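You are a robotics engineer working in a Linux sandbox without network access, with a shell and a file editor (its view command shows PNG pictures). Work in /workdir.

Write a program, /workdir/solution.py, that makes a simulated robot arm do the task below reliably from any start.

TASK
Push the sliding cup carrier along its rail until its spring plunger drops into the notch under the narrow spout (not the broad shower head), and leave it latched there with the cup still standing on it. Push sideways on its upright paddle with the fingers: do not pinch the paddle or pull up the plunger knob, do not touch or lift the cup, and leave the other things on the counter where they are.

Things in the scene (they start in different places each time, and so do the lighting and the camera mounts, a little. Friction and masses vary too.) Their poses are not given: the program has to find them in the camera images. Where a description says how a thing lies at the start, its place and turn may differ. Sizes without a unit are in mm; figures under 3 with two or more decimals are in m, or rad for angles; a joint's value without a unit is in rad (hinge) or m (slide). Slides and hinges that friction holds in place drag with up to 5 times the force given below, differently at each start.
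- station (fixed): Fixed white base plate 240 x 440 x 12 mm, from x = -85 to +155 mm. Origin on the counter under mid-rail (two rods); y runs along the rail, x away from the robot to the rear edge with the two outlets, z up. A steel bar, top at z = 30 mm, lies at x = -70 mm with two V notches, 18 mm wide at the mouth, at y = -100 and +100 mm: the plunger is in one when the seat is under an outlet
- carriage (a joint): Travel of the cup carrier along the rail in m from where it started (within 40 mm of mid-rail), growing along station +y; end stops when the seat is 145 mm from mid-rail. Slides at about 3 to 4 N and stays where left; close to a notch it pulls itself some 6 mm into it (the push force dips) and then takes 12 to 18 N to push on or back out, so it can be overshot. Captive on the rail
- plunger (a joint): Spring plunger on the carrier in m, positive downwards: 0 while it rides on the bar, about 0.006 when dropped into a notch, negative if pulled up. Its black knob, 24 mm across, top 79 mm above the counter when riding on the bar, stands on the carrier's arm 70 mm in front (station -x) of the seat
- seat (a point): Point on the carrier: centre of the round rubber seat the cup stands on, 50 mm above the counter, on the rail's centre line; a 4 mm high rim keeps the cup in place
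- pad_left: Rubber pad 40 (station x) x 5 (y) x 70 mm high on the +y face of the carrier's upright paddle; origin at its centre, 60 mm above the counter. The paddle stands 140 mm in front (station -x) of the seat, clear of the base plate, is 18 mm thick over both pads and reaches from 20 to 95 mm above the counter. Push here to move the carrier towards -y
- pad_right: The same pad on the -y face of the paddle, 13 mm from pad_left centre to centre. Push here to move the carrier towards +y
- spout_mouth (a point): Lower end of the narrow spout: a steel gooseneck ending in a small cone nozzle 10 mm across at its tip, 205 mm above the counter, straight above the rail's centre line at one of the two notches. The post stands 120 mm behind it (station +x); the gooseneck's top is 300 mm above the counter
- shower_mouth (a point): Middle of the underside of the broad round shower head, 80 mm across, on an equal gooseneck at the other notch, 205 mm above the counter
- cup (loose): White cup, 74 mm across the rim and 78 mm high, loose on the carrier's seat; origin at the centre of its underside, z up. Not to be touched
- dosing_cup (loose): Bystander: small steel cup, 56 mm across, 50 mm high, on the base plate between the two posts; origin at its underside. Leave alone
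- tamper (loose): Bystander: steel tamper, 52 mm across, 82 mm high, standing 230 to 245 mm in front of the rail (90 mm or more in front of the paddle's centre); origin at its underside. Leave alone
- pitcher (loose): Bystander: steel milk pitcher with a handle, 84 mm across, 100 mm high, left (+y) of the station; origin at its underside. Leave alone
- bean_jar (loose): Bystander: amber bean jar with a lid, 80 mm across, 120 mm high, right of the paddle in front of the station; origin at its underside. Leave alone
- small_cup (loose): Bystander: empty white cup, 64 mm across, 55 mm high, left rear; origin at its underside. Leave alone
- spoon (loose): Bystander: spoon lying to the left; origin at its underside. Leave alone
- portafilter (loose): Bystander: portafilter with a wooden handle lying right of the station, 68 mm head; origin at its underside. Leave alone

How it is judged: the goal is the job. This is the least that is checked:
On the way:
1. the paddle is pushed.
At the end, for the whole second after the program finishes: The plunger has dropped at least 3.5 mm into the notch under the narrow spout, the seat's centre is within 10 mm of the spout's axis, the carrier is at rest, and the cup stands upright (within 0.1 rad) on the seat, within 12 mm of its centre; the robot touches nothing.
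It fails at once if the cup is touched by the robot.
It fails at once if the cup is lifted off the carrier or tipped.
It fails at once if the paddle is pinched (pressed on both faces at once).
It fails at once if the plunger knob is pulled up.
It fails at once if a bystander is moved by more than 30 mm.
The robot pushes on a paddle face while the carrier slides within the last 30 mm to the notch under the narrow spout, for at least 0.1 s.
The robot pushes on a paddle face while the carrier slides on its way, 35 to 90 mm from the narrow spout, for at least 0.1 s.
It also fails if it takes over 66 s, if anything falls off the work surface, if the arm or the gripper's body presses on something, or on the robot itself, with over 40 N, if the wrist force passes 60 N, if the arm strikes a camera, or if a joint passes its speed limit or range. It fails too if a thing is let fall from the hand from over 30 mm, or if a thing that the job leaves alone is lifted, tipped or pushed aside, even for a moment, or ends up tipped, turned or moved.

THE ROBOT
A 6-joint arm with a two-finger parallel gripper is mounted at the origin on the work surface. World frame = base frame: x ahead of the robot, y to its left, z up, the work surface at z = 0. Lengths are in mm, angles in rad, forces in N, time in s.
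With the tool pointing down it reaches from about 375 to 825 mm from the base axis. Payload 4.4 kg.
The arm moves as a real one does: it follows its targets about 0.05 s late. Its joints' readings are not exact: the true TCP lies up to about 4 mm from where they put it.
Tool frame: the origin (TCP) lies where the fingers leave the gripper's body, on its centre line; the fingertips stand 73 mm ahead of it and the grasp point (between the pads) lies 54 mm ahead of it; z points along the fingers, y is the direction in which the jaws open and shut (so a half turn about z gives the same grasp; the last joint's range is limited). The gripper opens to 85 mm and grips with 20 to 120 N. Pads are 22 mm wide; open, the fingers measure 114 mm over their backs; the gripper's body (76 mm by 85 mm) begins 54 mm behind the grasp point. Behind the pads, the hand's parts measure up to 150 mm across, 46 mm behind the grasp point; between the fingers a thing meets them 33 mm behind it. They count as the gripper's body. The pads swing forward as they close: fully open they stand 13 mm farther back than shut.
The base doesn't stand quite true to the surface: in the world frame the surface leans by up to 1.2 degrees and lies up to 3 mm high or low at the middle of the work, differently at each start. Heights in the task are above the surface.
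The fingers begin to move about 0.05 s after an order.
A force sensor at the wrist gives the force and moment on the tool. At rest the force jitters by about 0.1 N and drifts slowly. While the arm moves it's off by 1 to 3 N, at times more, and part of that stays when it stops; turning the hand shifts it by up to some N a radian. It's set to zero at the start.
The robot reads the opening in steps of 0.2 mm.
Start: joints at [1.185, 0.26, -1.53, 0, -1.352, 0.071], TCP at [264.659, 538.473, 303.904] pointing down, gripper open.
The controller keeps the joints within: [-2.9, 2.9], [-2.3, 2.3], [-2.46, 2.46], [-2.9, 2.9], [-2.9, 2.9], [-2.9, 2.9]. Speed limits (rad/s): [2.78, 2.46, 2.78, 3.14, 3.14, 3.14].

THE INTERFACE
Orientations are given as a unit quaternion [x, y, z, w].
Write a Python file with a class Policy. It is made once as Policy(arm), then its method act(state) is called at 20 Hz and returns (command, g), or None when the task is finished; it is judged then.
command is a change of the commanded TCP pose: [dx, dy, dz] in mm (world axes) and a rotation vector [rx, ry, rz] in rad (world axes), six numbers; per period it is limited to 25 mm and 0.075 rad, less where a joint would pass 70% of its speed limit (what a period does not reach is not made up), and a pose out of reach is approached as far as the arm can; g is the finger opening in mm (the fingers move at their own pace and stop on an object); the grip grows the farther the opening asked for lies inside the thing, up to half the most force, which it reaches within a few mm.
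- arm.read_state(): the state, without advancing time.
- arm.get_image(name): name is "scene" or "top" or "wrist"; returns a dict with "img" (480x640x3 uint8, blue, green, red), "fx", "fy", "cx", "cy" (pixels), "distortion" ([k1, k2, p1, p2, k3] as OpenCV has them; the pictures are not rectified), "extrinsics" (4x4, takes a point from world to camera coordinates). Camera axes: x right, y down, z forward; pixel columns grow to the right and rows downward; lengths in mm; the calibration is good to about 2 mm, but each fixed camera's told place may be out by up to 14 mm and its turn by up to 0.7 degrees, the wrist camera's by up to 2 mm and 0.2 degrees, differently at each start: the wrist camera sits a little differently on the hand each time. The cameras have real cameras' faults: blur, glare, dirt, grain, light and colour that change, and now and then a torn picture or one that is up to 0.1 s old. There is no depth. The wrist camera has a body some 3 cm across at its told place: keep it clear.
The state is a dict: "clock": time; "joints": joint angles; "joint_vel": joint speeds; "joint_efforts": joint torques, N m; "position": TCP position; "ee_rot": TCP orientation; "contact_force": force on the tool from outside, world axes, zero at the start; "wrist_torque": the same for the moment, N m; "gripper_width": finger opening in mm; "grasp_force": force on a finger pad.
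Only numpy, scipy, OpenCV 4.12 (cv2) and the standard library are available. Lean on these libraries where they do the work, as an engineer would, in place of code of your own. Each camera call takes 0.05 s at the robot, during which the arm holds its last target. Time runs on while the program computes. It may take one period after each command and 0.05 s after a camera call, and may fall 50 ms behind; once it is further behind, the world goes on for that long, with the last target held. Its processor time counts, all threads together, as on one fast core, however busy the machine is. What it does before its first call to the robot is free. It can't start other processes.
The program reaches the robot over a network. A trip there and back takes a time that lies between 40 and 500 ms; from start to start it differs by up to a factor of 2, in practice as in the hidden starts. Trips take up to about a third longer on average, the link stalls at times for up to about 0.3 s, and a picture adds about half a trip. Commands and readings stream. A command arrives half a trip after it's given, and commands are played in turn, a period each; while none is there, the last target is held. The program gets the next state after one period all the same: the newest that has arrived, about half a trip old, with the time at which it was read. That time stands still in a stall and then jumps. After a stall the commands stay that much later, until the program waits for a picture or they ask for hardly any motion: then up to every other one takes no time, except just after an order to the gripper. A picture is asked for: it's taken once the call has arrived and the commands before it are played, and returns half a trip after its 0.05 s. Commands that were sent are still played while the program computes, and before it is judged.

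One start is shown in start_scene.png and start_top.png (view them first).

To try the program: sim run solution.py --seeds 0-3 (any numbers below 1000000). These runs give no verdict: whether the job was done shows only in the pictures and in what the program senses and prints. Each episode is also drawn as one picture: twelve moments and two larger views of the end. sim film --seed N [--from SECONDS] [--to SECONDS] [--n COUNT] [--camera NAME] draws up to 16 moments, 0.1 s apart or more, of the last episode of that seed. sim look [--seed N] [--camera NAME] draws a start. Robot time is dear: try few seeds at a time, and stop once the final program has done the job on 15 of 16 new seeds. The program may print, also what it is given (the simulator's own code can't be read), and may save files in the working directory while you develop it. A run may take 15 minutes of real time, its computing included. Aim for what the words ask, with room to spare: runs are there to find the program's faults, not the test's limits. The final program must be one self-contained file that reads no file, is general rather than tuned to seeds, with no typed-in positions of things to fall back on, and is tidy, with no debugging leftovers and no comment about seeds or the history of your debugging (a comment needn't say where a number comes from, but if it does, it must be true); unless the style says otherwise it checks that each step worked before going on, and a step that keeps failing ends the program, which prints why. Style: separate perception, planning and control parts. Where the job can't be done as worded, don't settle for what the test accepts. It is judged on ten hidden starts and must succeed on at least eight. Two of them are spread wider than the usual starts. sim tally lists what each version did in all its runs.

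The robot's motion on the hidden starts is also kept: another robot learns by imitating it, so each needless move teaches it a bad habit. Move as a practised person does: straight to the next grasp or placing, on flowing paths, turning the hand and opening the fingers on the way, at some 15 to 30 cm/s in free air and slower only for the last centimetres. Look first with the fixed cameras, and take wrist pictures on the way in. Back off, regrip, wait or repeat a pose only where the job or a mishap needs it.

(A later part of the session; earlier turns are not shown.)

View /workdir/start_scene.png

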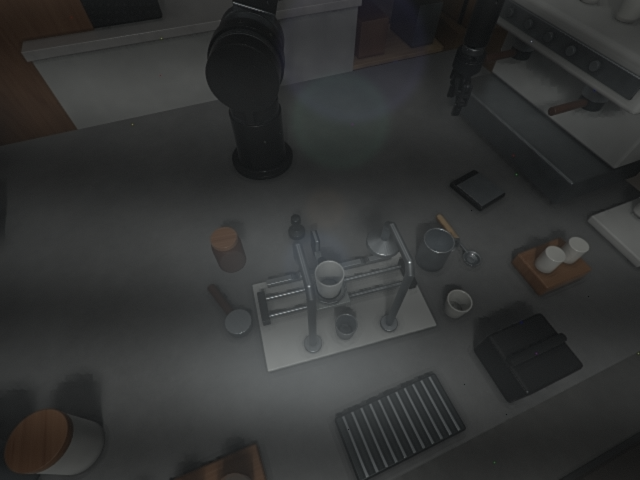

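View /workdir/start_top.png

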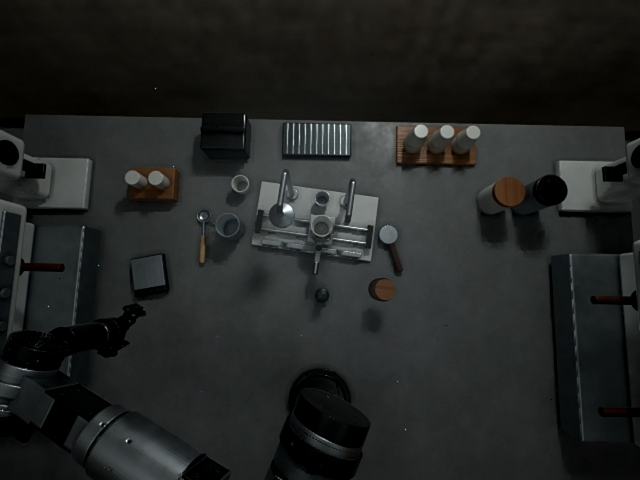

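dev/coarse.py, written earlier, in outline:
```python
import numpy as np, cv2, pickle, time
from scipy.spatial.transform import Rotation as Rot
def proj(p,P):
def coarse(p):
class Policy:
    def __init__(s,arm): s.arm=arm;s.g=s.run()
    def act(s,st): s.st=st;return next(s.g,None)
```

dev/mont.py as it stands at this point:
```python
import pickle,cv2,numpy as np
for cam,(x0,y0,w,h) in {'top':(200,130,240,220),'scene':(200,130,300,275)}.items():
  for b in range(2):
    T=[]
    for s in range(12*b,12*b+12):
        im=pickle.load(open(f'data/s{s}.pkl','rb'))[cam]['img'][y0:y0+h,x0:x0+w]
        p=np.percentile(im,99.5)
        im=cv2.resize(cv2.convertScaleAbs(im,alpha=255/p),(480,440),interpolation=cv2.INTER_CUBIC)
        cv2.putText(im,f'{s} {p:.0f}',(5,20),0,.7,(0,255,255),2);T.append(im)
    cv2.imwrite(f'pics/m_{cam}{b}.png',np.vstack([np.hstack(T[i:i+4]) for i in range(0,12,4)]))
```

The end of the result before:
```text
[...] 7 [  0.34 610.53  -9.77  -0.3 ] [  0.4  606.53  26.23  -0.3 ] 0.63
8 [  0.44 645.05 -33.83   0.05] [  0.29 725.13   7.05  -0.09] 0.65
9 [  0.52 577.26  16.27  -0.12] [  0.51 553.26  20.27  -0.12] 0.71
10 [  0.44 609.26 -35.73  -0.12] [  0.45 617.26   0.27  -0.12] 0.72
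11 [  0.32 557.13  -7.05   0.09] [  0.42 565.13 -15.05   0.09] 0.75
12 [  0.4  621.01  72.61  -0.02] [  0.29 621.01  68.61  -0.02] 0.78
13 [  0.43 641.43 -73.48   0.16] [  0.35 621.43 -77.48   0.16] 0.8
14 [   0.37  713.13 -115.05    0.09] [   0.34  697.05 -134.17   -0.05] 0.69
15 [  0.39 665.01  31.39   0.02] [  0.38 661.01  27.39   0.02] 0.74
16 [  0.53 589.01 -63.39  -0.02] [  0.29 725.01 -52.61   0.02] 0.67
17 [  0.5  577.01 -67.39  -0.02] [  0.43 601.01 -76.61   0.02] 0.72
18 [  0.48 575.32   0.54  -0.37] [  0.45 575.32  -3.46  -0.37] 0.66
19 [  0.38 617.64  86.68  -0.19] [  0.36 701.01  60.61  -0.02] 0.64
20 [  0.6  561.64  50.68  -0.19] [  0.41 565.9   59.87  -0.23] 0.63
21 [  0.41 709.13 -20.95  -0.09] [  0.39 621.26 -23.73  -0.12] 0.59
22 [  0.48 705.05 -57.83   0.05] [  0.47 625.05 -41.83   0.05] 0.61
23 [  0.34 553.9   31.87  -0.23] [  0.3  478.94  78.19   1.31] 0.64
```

```bash
cd /workdir; sim run dev/coarse.py --seeds 9-10; ls data/w*; cat > dev/wm.py <<'E'
import pickle,cv2,numpy as np,glob
for i,f in enumerate(sorted(glob.glob('data/w_*'))):
    d=pickle.load(open(f,'rb'));T=[w['img'] for w in d['w']]+[d['scene']['img']]
    cv2.imwrite(f'pics/w{i}.png',np.vstack([np.hstack(T[:3]),np.hstack(T[3:])]))
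E
python3 dev/wm.py; ls pics
```

View /workdir/pics/w0.png

```text
seed 9: ran (11.41 s, 0.54 s of it while the program computed)
  peaks (forces smoothed over 0.04 s; joint_speed as a share of its limit): {'wrist_N': 1.12, 'joint_speed': 0.21}
  printed:
    [436.92083628 285.90105987 290.        ] [437.74073852 285.45503866 293.11130309] [ 6.59620016e-01  6.13924100e-02 -1.77401557e+00  6.71942595e-05
     -1.30097101e+00 -7.87705457e-01]
    [423.69112255  96.09859763 270.        ] [423.43776009  94.57787733 271.08866392] [ 3.17923157e-01 -1.59986417e-01 -2.03163831e+00  6.22875000e-04
     -1.26790624e+00 -1.12771497e+00]
    [410.28549478 -13.08147905 250.        ] [410.20201104 -13.94854512 250.04294965] [ 6.92629052e-02 -2.05283648e-01 -2.11361542e+00  1.43305987e-03
     -1.23414831e+00 -1.37693764e+00]
    [409.15475836 -63.31813335 200.        ] [408.85301183 -63.50788761 199.70263922] [-5.16274774e-02 -1.33733191e-01 -2.15779121e+00  1.42569442e-03
     -1.11927578e+00 -1.49955547e+00]
    [428.65385331  95.48925091 200.        ] [428.02645809  96.52615443 199.80049669] [ 3.18429148e-01 -6.36324677e-02 -2.09310210e+00  1.40628464e-03
     -1.11332406e+00 -1.13284013e+00]
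seed 10: ran (11.02 s, 0.55 s of it while the program computed)
  peaks (forces smoothed over 0.04 s; joint_speed as a share of its limit): {'wrist_N': 1.14, 'joint_speed': 0.23}
  printed:
    [484.92083628 249.90105987 290.        ] [485.08719134 248.71377313 290.4438555 ] [ 5.52144917e-01  1.26370103e-01 -1.70979277e+00  7.06218077e-05
     -1.30565887e+00 -8.94769979e-01]
    [471.69112255  60.09859763 270.        ] [471.72919129  58.9951716  271.58500291] [ 2.13543397e-01 -4.54158737e-02 -1.92495833e+00  1.37977552e-03
     -1.25946341e+00 -1.23257198e+00]
    [458.28549478 -49.08147905 250.        ] [458.30290707 -50.05550656 251.1872876 ] [-1.68595997e-02 -6.48409303e-02 -1.98548565e+00  1.37592687e-03
     -1.21941950e+00 -1.46320235e+00]
    [457.15475836 -99.31813335 200.        ] [456.75752904 -99.56230945 199.39975815] [-1.23924980e-01  1.55145454e-02 -2.01638315e+00  1.37249122e-03
     -1.11206190e+00 -1.57185222e+00]
    [476.65385331  59.48925091 200.        ] [475.54420378  61.17484309 199.55021043] [ 2.16357689e-01  4.60356638e-02 -1.98476702e+00  1.37883170e-03
     -1.11208233e+00 -1.23631774e+00]
seed 9 drawn, picture: /workdir/pics/film_26_9.png
seed 10 drawn, picture: /workdir/pics/film_26_10.png
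2 run
data/w_12.pkl
film_26_10.png
film_26_9.png
look_1.png
look_2.png
look_3.png
m_scene0.png
m_scene1.png
m_top0.png
m_top1.png
w0.png
```

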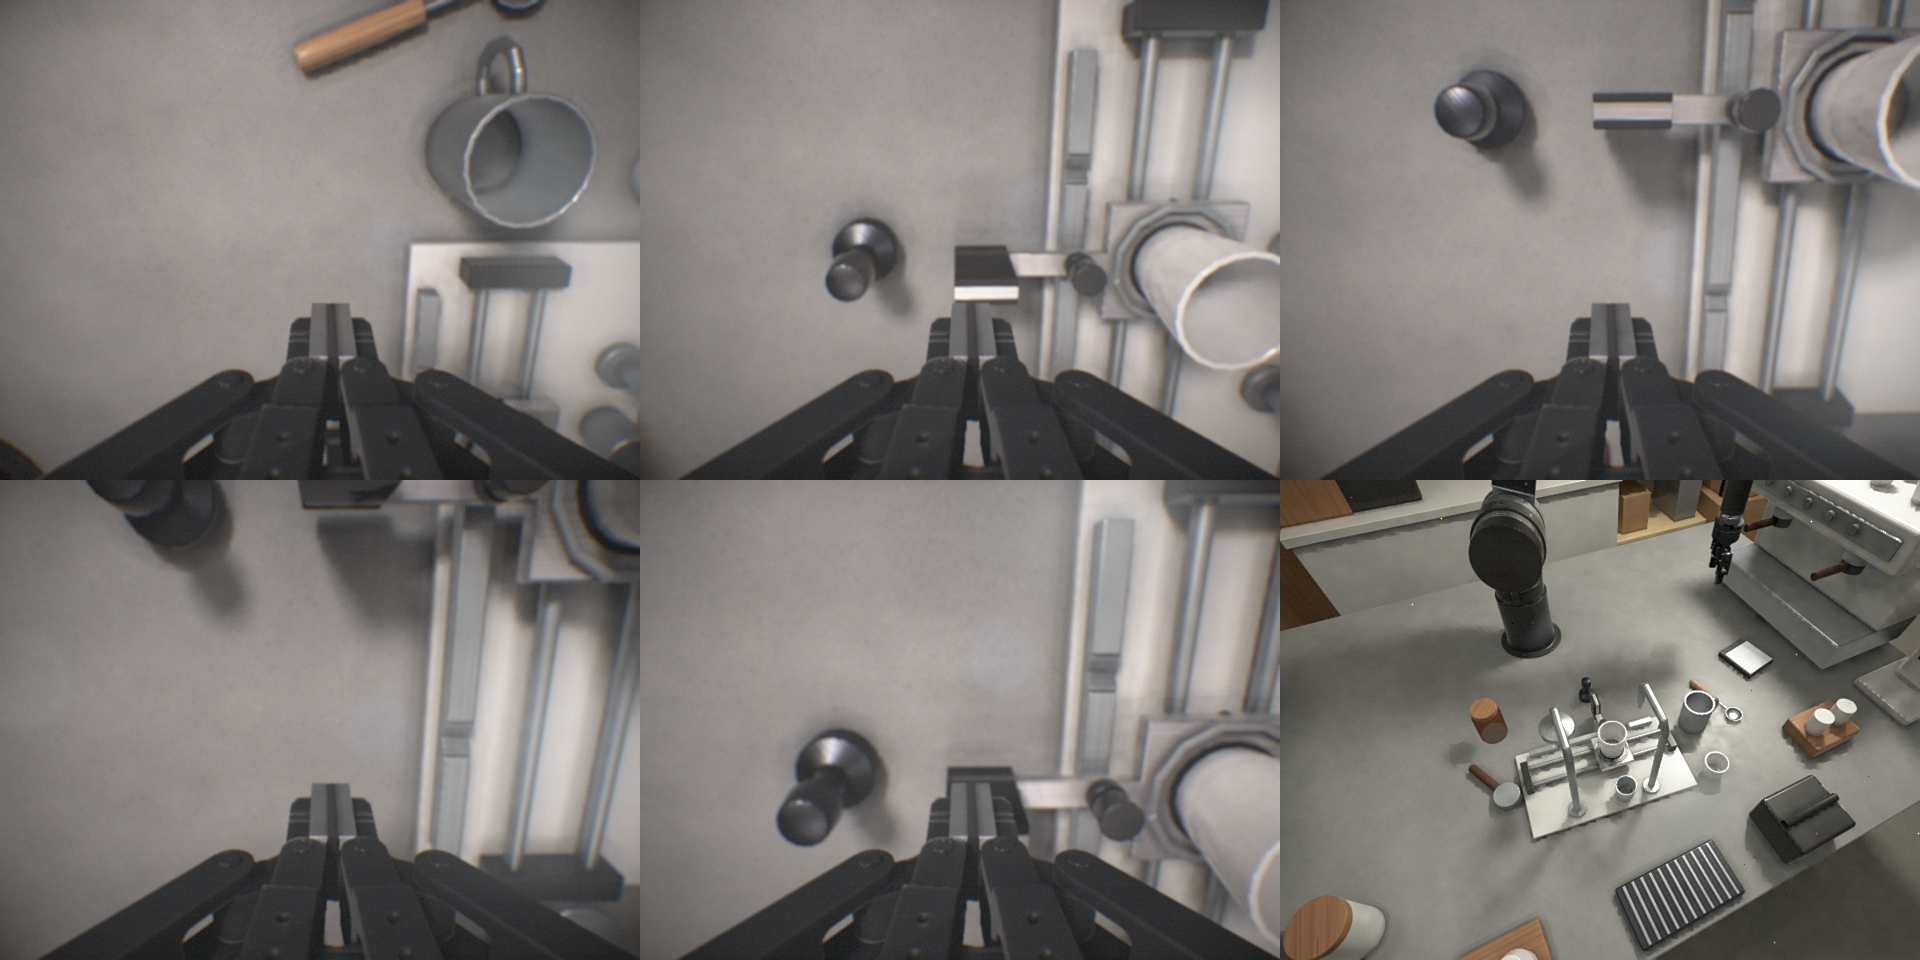

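```bash
cd /workdir; cat > dev/tri.py <<'E'
import sys;sys.path.insert(0,'dev')
from coarse import *
from scipy.optimize import least_squares
np.set_printoptions(precision=1,suppress=True)
d=pickle.load(open('data/w_12.pkl','rb'));x,y,a=d['pose'];S=Rot.from_euler('z',a)
def tri(o):
    f=lambda q:np.concatenate([proj(d['w'][u//640+3*(v//480)],S.apply(q)+[x,y,0])-[u%640,v%480] for u,v in o])
    r=least_squares(f,[0,0,30.]);return r.x,abs(r.fun).max().round(1)
for n,o in dict(knob=[(1089,279),(1758,108),(1122,822)],padTL=[(955,287),(1593,93)],padBR=[(1018,299),(1672,120)],
  carFL=[(1111,202),(1784,30),(1152,717)],carFR=[(1103,319),(1768,181),(530,582)],barend=[(419,293),(1074,48),(1101,519)],barend2=[(440,293),(1098,49),(1134,519)],
  notch=[(1078,168),(1103,673)],notch2=[(1716,297),(456,738)],blk=[(467,288),(1137,31)],blk2=[(571,286),(1267,29)],cup=[(1179,310),(1877,120)],arm=[(1045,253),(1700,96),(1060,780)],arm2=[(1045,276),(1700,123),(1060,808)]).items(): print(n,*tri(o))
T=[]
for w,z in[(0,40),(1,30),(1,44),(2,30),(2,44),(3,40)]:
    X,Y=np.meshgrid(np.arange(-180,100,.5),np.arange(240,-240,-.5));P=S.apply(np.c_[X.ravel(),Y.ravel(),X.ravel()*0+z]).reshape(*X.shape,3)+[x,y,0]
    T.append(cv2.remap(d['w'][w]['img'],proj(d['w'][w],P).astype('f4'),None,1))
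cv2.imwrite('pics/t.png',np.hstack([cv2.resize(d['w'][1]['img'][:400,280:],None,fx=2.5,fy=2.5,interpolation=2),cv2.resize(d['w'][2]['img'][:400,280:],None,fx=2.5,fy=2.5,interpolation=2)]))
cv2.imwrite('pics/t2.png',np.hstack([cv2.resize(pickle.load(open('data/s1.pkl','rb'))['scene']['img'][145:345,290:470],None,fx=5,fy=5,interpolation=2),cv2.resize(pickle.load(open('data/s15.pkl','rb'))['top']['img'][110:310,230:410],None,fx=5,fy=5,interpolation=2)]))
E
python3 dev/tri.py
```

View /workdir/pics/t.png

View /workdir/pics/t2.png

```text
knob [-66.5  24.6  78.8] 1.2
padTL [-154.9   31.7  105.5] 0.6
padBR [-115.5   18.9   95.4] 0.5
carFL [-42.7  68.2  41.5] 2.5
carFR [-43.6 -21.4  46.6] 1.8
barend [-74.3 171.3  23.4] 1.2
barend2 [-57.  171.2  23.2] 0.3
notch [-64.7  89.4  22.8] 0.7
notch2 [ -67.  -109.9   30.1] 0.2
blk [-36.8 180.8  34.8] 1.6
blk2 [ 49.4 182.1  34. ] 0.2
cup [-22.4  19.7 112.8] 0.7
arm [-90.4  30.8  43.9] 1.5
arm2 [-90.3  15.1  48.6] 1.4
```

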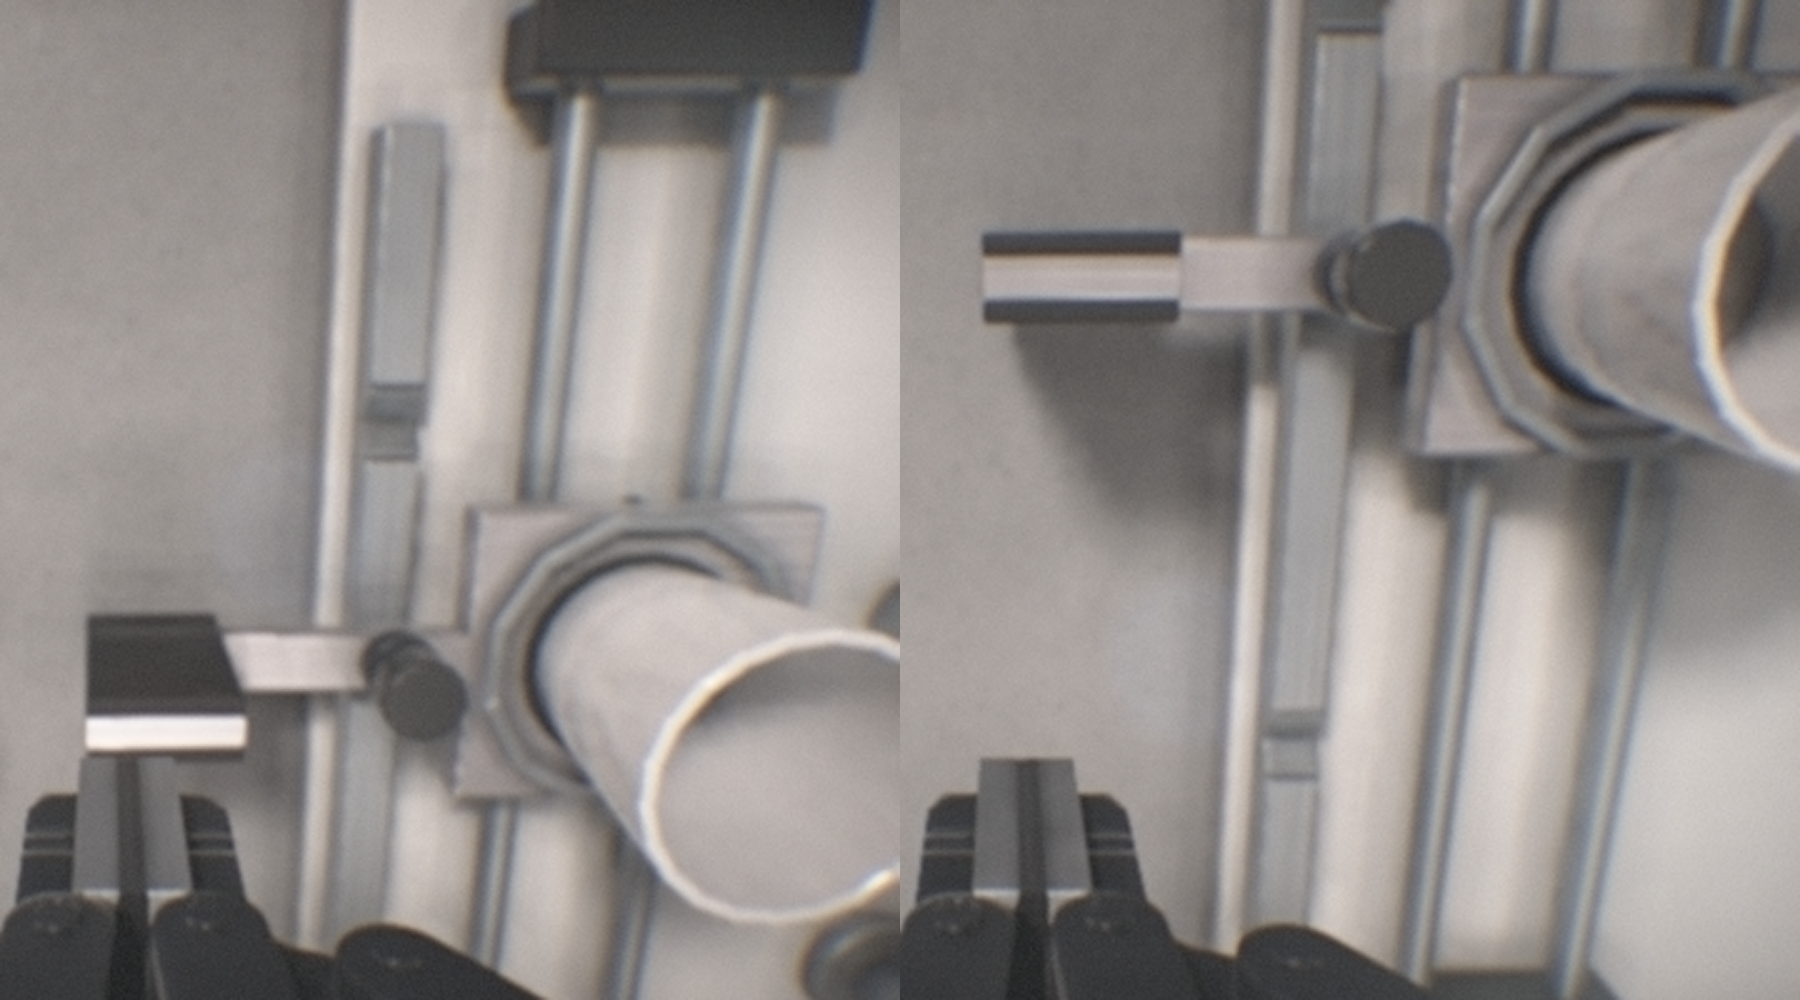

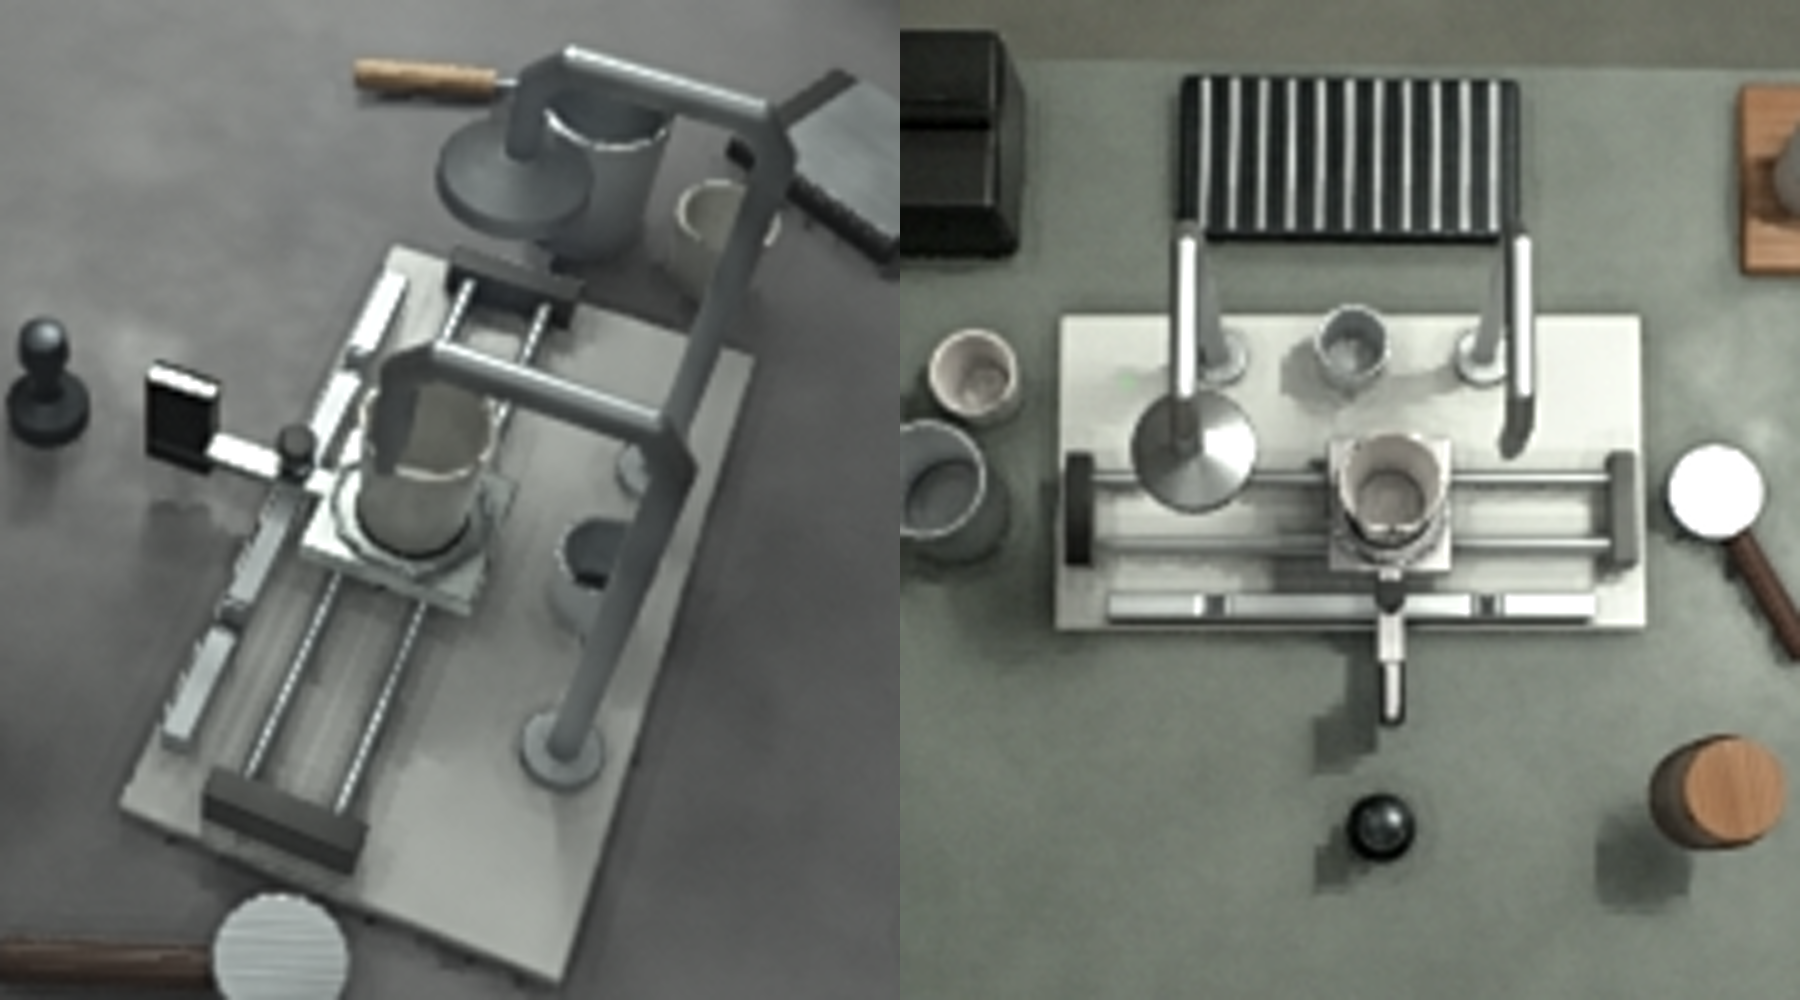

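```bash
cd /workdir; cat > dev/perc.py <<'E'
"""Push the cup carrier along its rail until it latches under the narrow spout.

Perception fits the outlines of a solid model of the station to the pictures.
Planning lays smooth hand paths in the station's frame.
Control streams those paths, feels for the notch and checks every step.
Units are mm, rad, N and s.
"""
from dataclasses import dataclass, replace
from itertools import product

import cv2
import numpy as np
from scipy.interpolate import BPoly
from scipy.optimize import least_squares
from scipy.spatial.transform import Rotation

cv2.setNumThreads(1)

# ---------------------------------------------------------------------------
# The station, in its own frame: x to the rear, y along the rail, z up
# ---------------------------------------------------------------------------

NOTCH_Y = 100.0
PADDLE_X = -140.0
PADDLE_TOP = 95.0
PADDLE_HALF_THICKNESS = 9.0

DARK, SHINY, BRIGHT = -1, 0, 1  # a part's tone against its surroundings


@dataclass(frozen=True)
class Station:
    """An estimate of the station's pose and of the carrier's place on it."""
    origin: np.ndarray
    rotation: Rotation
    carrier_y: float = 0.0

    def to_world(self, points):
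        return self.rotation.apply(points) + self.origin

    def to_local(self, points):
        return self.rotation.apply(points - self.origin, inverse=True)

    def moved(self, step):
        """Shifted by step[:3], turned by step[3:6], the carrier slid by step[6]."""
        return Station(self.to_world(step[:3]),
                       self.rotation * Rotation.from_rotvec(step[3:6]),
                       self.carrier_y + step[6])


@dataclass(frozen=True)
class Part:
    """A convex solid; group is "base", "outlets", "shower" or "carrier"."""
    group: str
    tone: int
    corners: np.ndarray


def box(xs, ys, zs):
    return np.array(list(product(xs, ys, zs)), float)


def turned(x, y, *rings):
    """Corners of an upright round solid through the given (radius, z) rings."""
    angles = np.linspace(0, 2 * np.pi, 24, endpoint=False)
    return np.vstack([np.c_[x + r * np.cos(angles), y + r * np.sin(angles), np.full(24, z)]
                      for r, z in rings])


def station_parts(carrier_y, shower_side=0):
    """The model, ordered so that, seen from above, later parts hide earlier ones."""
    parts = [Part("base", BRIGHT, box((-85, 155), (-220, 220), (12,)))]
    parts += [Part("base", SHINY, box((-78, -62), ys, (30,)))
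              for ys in ((-180, -109), (-91, 91), (109, 180))]
    for side in (-1, 1):
        rod = turned(25 * side, 28, (5, -192), (5, 192))[:, [0, 2, 1]]
        parts.append(Part("base", DARK, rod))
    parts += [Part("base", DARK, box((-42, 42), (192 * side, 210 * side), (12, 40)))
              for side in (-1, 1)]
    carrier = [(SHINY, box((-48, 48), (-45, 45), (46,))),           # deck
               (SHINY, box((-120, -48), (-9, 9), (46,))),           # arm
               (DARK, turned(-70, 0, (12, 70), (12, 79))),          # knob
               (DARK, box((-160, -120), (-9, 9), (25, 95))),        # pads
               (BRIGHT, box((-160, -120), (-4, 4), (95,))),         # paddle's steel core
               (SHINY, turned(0, 0, (28, 50), (37, 128))),          # cup
               (BRIGHT, turned(0, 0, (37, 128)))]                   # cup's rim
    parts += [Part("carrier", tone, corners + (0, carrier_y, 0)) for tone, corners in carrier]
    for y in (-NOTCH_Y, NOTCH_Y):
        parts.append(Part("outlets", SHINY, turned(120, y, (22, 12), (22, 18))))
        parts.append(Part("outlets", SHINY, turned(120, y, (11, 18), (11, 280))))
    if shower_side:
        parts.append(Part("shower", SHINY, turned(0, shower_side * NOTCH_Y, (40, 205), (40, 212))))
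    parts += [Part("outlets", SHINY, turned(y, 300, (10, 15), (10, 105))[:, [2, 0, 1]])
              for y in (-NOTCH_Y, NOTCH_Y)]
    return parts


# The shut fingers and their linkage in the tool frame, with a margin.
HAND_SOLIDS = (box((-14, 14), (-18, 18), (30, 76)),
               np.vstack([box((-21, 21), (-36, 36), (42,)), box((-24, 24), (-80, 80), (-10,))]))


class StepFailed(Exception):
    """A step of the job did not work; the message says why."""


# ---------------------------------------------------------------------------
# Perception
# ---------------------------------------------------------------------------

class View:
    """One calibrated picture, reduced to its exposure-independent gradient."""

    def __init__(self, picture, blur=0.7, occluders=()):
        self.extrinsics = np.asarray(picture["extrinsics"])
        self.focal = np.array([picture["fx"], picture["fy"]])
        self.centre = np.array([picture["cx"], picture["cy"]])
        self.distortion = np.asarray(picture["distortion"])
        self.occluders = occluders
        grey = cv2.cvtColor(picture["img"].astype(np.float32), cv2.COLOR_BGR2GRAY)
        self.grey = cv2.GaussianBlur(grey, (0, 0), blur)
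        level = cv2.blur(grey, (41, 41)) + 8
        self.gradient = np.dstack([cv2.Sobel(self.grey, -1, *order) * blur / (8 * level)
                                   for order in ((1, 0), (0, 1))])

    def project(self, points):
        """Pixels of world points (cv2.projectPoints is too slow for whole grids)."""
        camera = points @ self.extrinsics[:3, :3].T + self.extrinsics[:3, 3]
        ray = camera[..., :2] / np.maximum(camera[..., 2:], 5.0)
        r2 = np.minimum((ray ** 2).sum(-1, keepdims=True), 1.5)
        k1, k2, _, _, k3 = self.distortion
        return ray * (1 + r2 * (k1 + r2 * (k2 + r2 * k3))) * self.focal + self.centre


def sample(image, pixels):
    return cv2.remap(image, pixels.astype(np.float32), None, cv2.INTER_LINEAR,
                     borderMode=cv2.BORDER_REPLICATE)


class Outline:
    """Points on the visible silhouettes of some groups of parts in one view."""
    SPACING = 3.0        # px between points
    CLEAR_EDGE = 0.03    # gradient that counts as half an edge

    def __init__(self, view, station, groups, shower_side=0):
        self.view = view
        hidden = np.ones(view.grey.shape, np.uint8)
        hidden[5:-5, 5:-5] = 0
        for solid in view.occluders:
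            cv2.fillConvexPoly(hidden, cv2.convexHull(np.int32(view.project(solid))), 1)
        rows = []
        for part in reversed(station_parts(station.carrier_y, shower_side)):
            corners = view.project(station.to_world(part.corners))
            hull = cv2.convexHull(corners.astype(np.float32), returnPoints=False).ravel()
            if part.group in groups:
                points, normals = self._walk(part.corners[hull], corners[hull])
                pixels = view.project(station.to_world(points))
                seen = sample(hidden, pixels[None])[0] == 0
                labels = np.tile([part.tone, part.group == "carrier"], (len(points), 1))
                rows.append(np.hstack([points, pixels, normals, labels])[seen])
            cv2.fillConvexPoly(hidden, np.int32(corners[hull].round()), 1)
        points, self.pixels, self.normals, self.tone, rides = np.hsplit(np.vstack(rows), [3, 5, 7, 8])
        if len(points) < 10:
            raise StepFailed("the station is outside the picture")
        axes = np.eye(3)
        motions = [*axes, *(np.cross(axis, points) for axis in axes), rides * axes[1]]
        # Pixel motion of every point per unit of each entry of Station.moved's step.
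        self.jacobian = np.dstack([view.project(station.to_world(points + 1e-4 * m)) - self.pixels
                                   for m in motions]) / 1e-4

    def _walk(self, corners, pixels):
        """Evenly spaced points round a hull, and their inward normals in the picture."""
        sides = np.roll(pixels, -1, 0) - pixels
        lengths = np.linalg.norm(sides, axis=1)
        ends = np.cumsum(lengths)
        along = np.arange(0.5, ends[-1], max(self.SPACING, ends[-1] / 1000))
        i = np.searchsorted(ends, along)
        share = 1 - (ends[i] - along) / lengths[i]
        points = corners[i] + share[:, None] * (np.roll(corners, -1, 0) - corners)[i]
        return points, sides[i, ::-1] * (-1, 1) / lengths[i, None]

    def contrast(self, shifts):
        """Edge strength of the expected sign at shifts (points x trials x 2) from the points."""
        gradient = sample(self.view.gradient, self.pixels[:, None] + shifts)
        inward = gradient[..., 0] * self.normals[:, :1] + gradient[..., 1] * self.normals[:, 1:]
        along = gradient[..., 0] * self.normals[:, 1:] - gradient[..., 1] * self.normals[:, :1]
        return np.where(self.tone == SHINY, abs(inward) - abs(along), self.tone * inward)

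    def scores(self, steps):
        """How well the picture supports the outline, up to 1, after each of the steps."""
        contrast = self.contrast((self.jacobian @ steps.T).transpose(0, 2, 1))
        return (contrast / (abs(contrast) + self.CLEAR_EDGE)).mean(0)

    def score(self):
        return float(self.scores(np.zeros((1, 7)))[0])

    def edge_offsets(self, reach):
        """Distance in px from each point to the best edge along its normal, and its weight."""
        offsets = np.linspace(-reach, reach, 41)
        contrast = self.contrast(self.normals[:, None] * offsets[:, None])
        best = contrast.argmax(1)
        peak = np.maximum(contrast.max(1), 0) * (abs(offsets[best]) < reach)
        return offsets[best], peak / (peak + self.CLEAR_EDGE)


def step_grid(x=(0,), y=(0,), yaw=(0,), carrier=(0,)):
    return np.array(list(product(x, y, (0,), (0,), (0,), yaw, carrier)), float)


def span(half_width, step):
    return np.arange(-half_width, half_width + step / 2, step)


def search(view, station, groups, steps, shower_side=0):
    """The station after the step that best lays the groups' outlines on the picture."""
    scores = Outline(view, station, groups, shower_side).scores(steps)
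    return station.moved(steps[scores.argmax()])


def refine(view, station, groups, spread, reaches, shower_side=0):
    """Robust fit of outlines to nearby edges; spread is the prior's width per step entry."""
    total = np.zeros(7)
    for reach in reaches:
        outline = Outline(view, station, groups, shower_side)
        offsets, weights = outline.edge_offsets(reach)
        slopes = np.einsum("ni,nij->nj", outline.normals, outline.jacobian) * spread
        matrix = np.vstack([slopes * weights[:, None], np.eye(7)])
        target = np.r_[offsets * weights, -total]
        step = least_squares(lambda s: matrix @ s - target, np.zeros(7), lambda s: matrix.copy(),
                             loss="soft_l1", f_scale=0.4, ftol=1e-4).x
        total += step
        station = station.moved(step * spread)
    return station


def plate_candidates(view, count=3):
    """Likely station poses, from sliding a plan of its base over the rectified counter."""
    cell, half, height = 7.0, 42, 20.0
    xs, ys = np.arange(50, 1200, cell), np.arange(-750, 750, cell)
    plane = np.dstack([*np.meshgrid(xs, ys), np.full((len(ys), len(xs)), height)])

    def band_pass(image):
        return cv2.GaussianBlur(image, (0, 0), 0.8) - cv2.GaussianBlur(image, (0, 0), 3)

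    counter = np.tanh(band_pass(np.log(sample(view.grey, view.project(plane)) + 8)) / 0.1)
    base = [part for part in station_parts(0) if part.group == "base"]
    shades = {BRIGHT: 200, SHINY: 170, DARK: 90}
    found = []
    for yaw in span(1.4, 0.07):
        rotation = Rotation.from_euler("z", yaw)
        plan = np.full((2 * half + 1, 2 * half + 1), 100, np.uint8)
        for part in base:
            corners = rotation.apply(part.corners)[:, :2] / cell + half
            cv2.fillConvexPoly(plan, cv2.convexHull(np.int32(corners * 16)), shades[part.tone],
                               cv2.LINE_AA, 4)
        plan = band_pass(plan.astype(np.float32))
        match = cv2.matchTemplate(counter, plan / np.linalg.norm(plan), cv2.TM_CCORR)
        _, score, _, (i, j) = cv2.minMaxLoc(match)
        found.append((score, Station(np.array([xs[i + half], ys[j + half], 0]), rotation)))
    return [station for _, station in sorted(found, key=lambda f: -f[0])[:count]]


FRAME = ("base", "outlets")
LEVEL_SPREAD = np.array([10, 10, 0, 0, 0, 0.05, 10])
FREE_SPREAD = np.array([10, 10, 1.0, 0.003, 0.003, 0.03, 10])


def fit_fixed_view(view, guesses):
    """The best fit to a fixed camera's picture from the guesses."""
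    steps = step_grid(span(32, 4), span(32, 4), span(0.03, 0.03))
    fits = [refine(view, search(view, guess, FRAME, steps), FRAME, LEVEL_SPREAD, (2.5,))
            for guess in guesses]
    station = max(fits, key=lambda fit: Outline(view, fit, FRAME).score())
    station = search(view, replace(station, carrier_y=0), ("carrier",), step_grid(carrier=span(70, 1)))
    return refine(view, station, FRAME + ("carrier",), LEVEL_SPREAD, (1.5,))


def shower_evidence(view, station):
    """Positive if the shower head's disc shows at +y, negative if at -y."""
    steps = step_grid(span(4, 2), span(4, 2))
    return sum(side * Outline(view, station, ("shower",), side).scores(steps).max()
               for side in (-1, 1))


def fit_wrist_view(view, station, shower_side):
    both = ("base", "carrier")
    station = search(view, station, both, step_grid(span(30, 2), span(30, 2)), shower_side)
    station = refine(view, station, both, LEVEL_SPREAD, (6,), shower_side)
    return refine(view, station, both, FREE_SPREAD, (5, 3, 2), shower_side)
E
cat > dev/t1.py <<'E'
import sys,pickle,time;sys.path.insert(0,'dev')
from perc import *
np.set_printoptions(precision=1,suppress=True)
def draw(img,v,st,side,k=3):
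    o=Outline(v,st,FRAME+('carrier','shower'),side);im=cv2.resize(cv2.convertScaleAbs(img,alpha=255/np.percentile(img,99.8)),None,fx=k,fy=k,interpolation=2)
    for p,t in zip(o.pixels,o.tone[:,0]): cv2.circle(im,tuple(np.int32((p+.5)*k)),1,{-1:(0,0,255),0:(0,255,0),1:(255,0,0)}[t],-1)
    return im
if __name__=='__main__':
  for s in range(24):
    d=pickle.load(open(f'data/s{s}.pkl','rb'));t=time.time();print(s,end=' ')
    for c in('top','scene'):
        v=View(d[c]);st=fit_fixed_view(v,plate_candidates(v))
        print(st.origin[:2],'%.3f s=%5.1f | %.2f %.2f sh %5.2f'%(st.rotation.as_rotvec()[2],st.carrier_y,Outline(v,st,FRAME).score(),Outline(v,st,('carrier',)).score(),shower_evidence(v,st)),end='   ')
    print(round(time.time()-t,2))
  d=pickle.load(open('data/w_12.pkl','rb'));v=View(d['top']);st=fit_fixed_view(v,plate_candidates(v));T=[draw(d['top']['img'],v,st,1,6)[700:1660,1300:2580]]
  v=View(d['scene']);T.append(draw(d['scene']['img'],v,fit_fixed_view(v,plate_candidates(v)),1,6)[1250:2210,1300:2580])
  for w in d['w'][1:3]:
    v=View(w,1.2);t=time.time();f=fit_wrist_view(v,st,1);print(f.origin,f.rotation.as_rotvec(True),f.carrier_y,time.time()-t);T.append(draw(w['img'],v,f,1,2))
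  cv2.imwrite('pics/t.png',np.vstack([np.hstack(T[:2]),np.hstack(T[2:])]))
E
OMP_NUM_THREADS=1 python3 dev/t1.py
```

View /workdir/pics/t.png

```text
0 [ 558.3 -150.9] -0.517 s= 30.2 | 0.42 0.49 sh -0.50   [ 539.9 -150.9] -0.490 s= 30.7 | 0.40 0.38 sh -0.22   0.37
1 [531.8 197.5] 0.675 s= -9.1 | 0.45 0.48 sh  0.77   [550.9 176.7] 0.688 s= -8.0 | 0.41 0.44 sh  0.25   0.28
2 [ 574.8 -110.4] -0.579 s= 16.0 | 0.52 0.46 sh -0.79   [ 559.8 -105.2] -0.565 s= 19.9 | 0.31 0.49 sh -0.40   0.27
3 [ 600.4 -167.2] -0.283 s= -8.9 | 0.42 0.35 sh  0.75   [ 601.8 -154.9] -0.273 s= -9.1 | 0.34 0.50 sh  0.42   0.25
4 [576.8 -30.8] -0.347 s= -9.8 | 0.34 0.48 sh  0.70   [574.8 -32. ] -0.351 s=-11.7 | 0.47 0.28 sh  0.43   0.25
5 [628.2 -17.5] -0.104 s=-10.6 | 0.53 0.46 sh -0.80   [632.4 -22.2] -0.082 s=-10.2 | 0.38 0.62 sh -0.58   0.26
6 [561.8  43.2] -0.215 s= 10.8 | 0.44 0.49 sh -0.49   [564.1  51.1] -0.210 s= 11.2 | 0.33 0.47 sh -0.38   0.28
7 [607.2  -9.9] -0.301 s= 27.3 | 0.38 0.52 sh  0.77   [599.9  -1. ] -0.307 s= 28.0 | 0.34 0.51 sh  0.44   0.29
8 [643.5 -31.9] 0.041 s= -8.4 | 0.37 0.58 sh -0.66   [659.7 -29. ] 0.038 s=-10.4 | 0.30 0.62 sh -0.46   0.29
9 [577.2  16.5] -0.121 s= 33.7 | 0.39 0.43 sh -0.31   [558.7  17.8] -0.107 s= 33.9 | 0.33 0.48 sh -0.50   0.3
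10 [611.3 -37.2] -0.132 s=-31.7 | 0.43 0.56 sh  0.50   [618.1 -27.7] -0.111 s=-29.7 | 0.44 0.53 sh  0.30   0.29
11 [564.1 -42.3] 0.094 s= 36.4 | 0.25 0.32 sh  0.33   [571.2 -50.1] 0.088 s= 33.1 | 0.33 0.65 sh  0.51   0.26
12 [620.2  74.5] -0.014 s=-21.8 | 0.41 0.43 sh  0.64   [624.8  64.5] -0.017 s=-22.0 | 0.26 0.48 sh  0.33   0.25
13 [640.1 -76.3] 0.138 s=  4.0 | 0.40 0.45 sh  0.46   [623.  -81.9] 0.149 s=  3.5 | 0.31 0.41 sh  0.51   0.28
14 [ 585.5 -132. ] 0.173 s=-21.3 | 0.38 0.37 sh -0.58   [ 586.4 -134. ] 0.154 s=-23.2 | 0.41 0.57 sh -0.34   0.26
15 [659.6  30.9] 0.006 s=-30.7 | 0.45 0.33 sh  0.54   [661.6  25.9] 0.013 s=-31.7 | 0.35 0.47 sh  0.44   0.27
16 [588.1 -61.9] -0.003 s=-38.3 | 0.48 0.44 sh  0.53   [604.  -40.1] -0.007 s=-39.8 | 0.26 0.40 sh  0.39   0.28
17 [578.5 -69. ] -0.006 s=-11.0 | 0.56 0.55 sh  0.60   [601.7 -77.8] 0.014 s=-10.3 | 0.36 0.56 sh  0.63   0.29
18 [574.3  -1. ] -0.361 s=  4.0 | 0.37 0.52 sh  0.57   [582.2  -2.3] -0.371 s=  2.2 | 0.34 0.37 sh  0.22   0.28
19 [616.6  83.8] -0.173 s= 16.0 | 0.41 0.49 sh  0.76   [594.7  75.1] -0.172 s= 16.8 | 0.39 0.55 sh  0.54   0.26
20 [564.5  52.5] -0.178 s=-18.5 | 0.41 0.47 sh  0.47   [569.2  60.1] -0.199 s=-21.0 | 0.39 0.63 sh  0.33   0.26
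21 [638.7 -13. ] -0.119 s=-38.3 | 0.44 0.46 sh  0.49   [626.4 -25.3] -0.130 s=-38.5 | 0.30 0.50 sh  0.47   0.29
22 [634.8 -60.2] 0.033 s= 40.4 | 0.40 0.34 sh  0.52   [628.2 -46.4] 0.033 s= 37.5 | 0.27 0.49 sh  0.51   0.29
23 [546.9  35. ] -0.251 s= 27.1 | 0.43 0.47 sh  0.49   [544.3  48.7] -0.233 s= 28.2 | 0.34 0.57 sh  0.40   0.27
[568.1  10.6   0.1] [-0.2  0.5 -6.5] 31.814375515049523 0.17189311981201172
[566.5   8.7   1. ] [-0.4  0.9 -6.5] 33.34653258766673 0.11761188507080078
```

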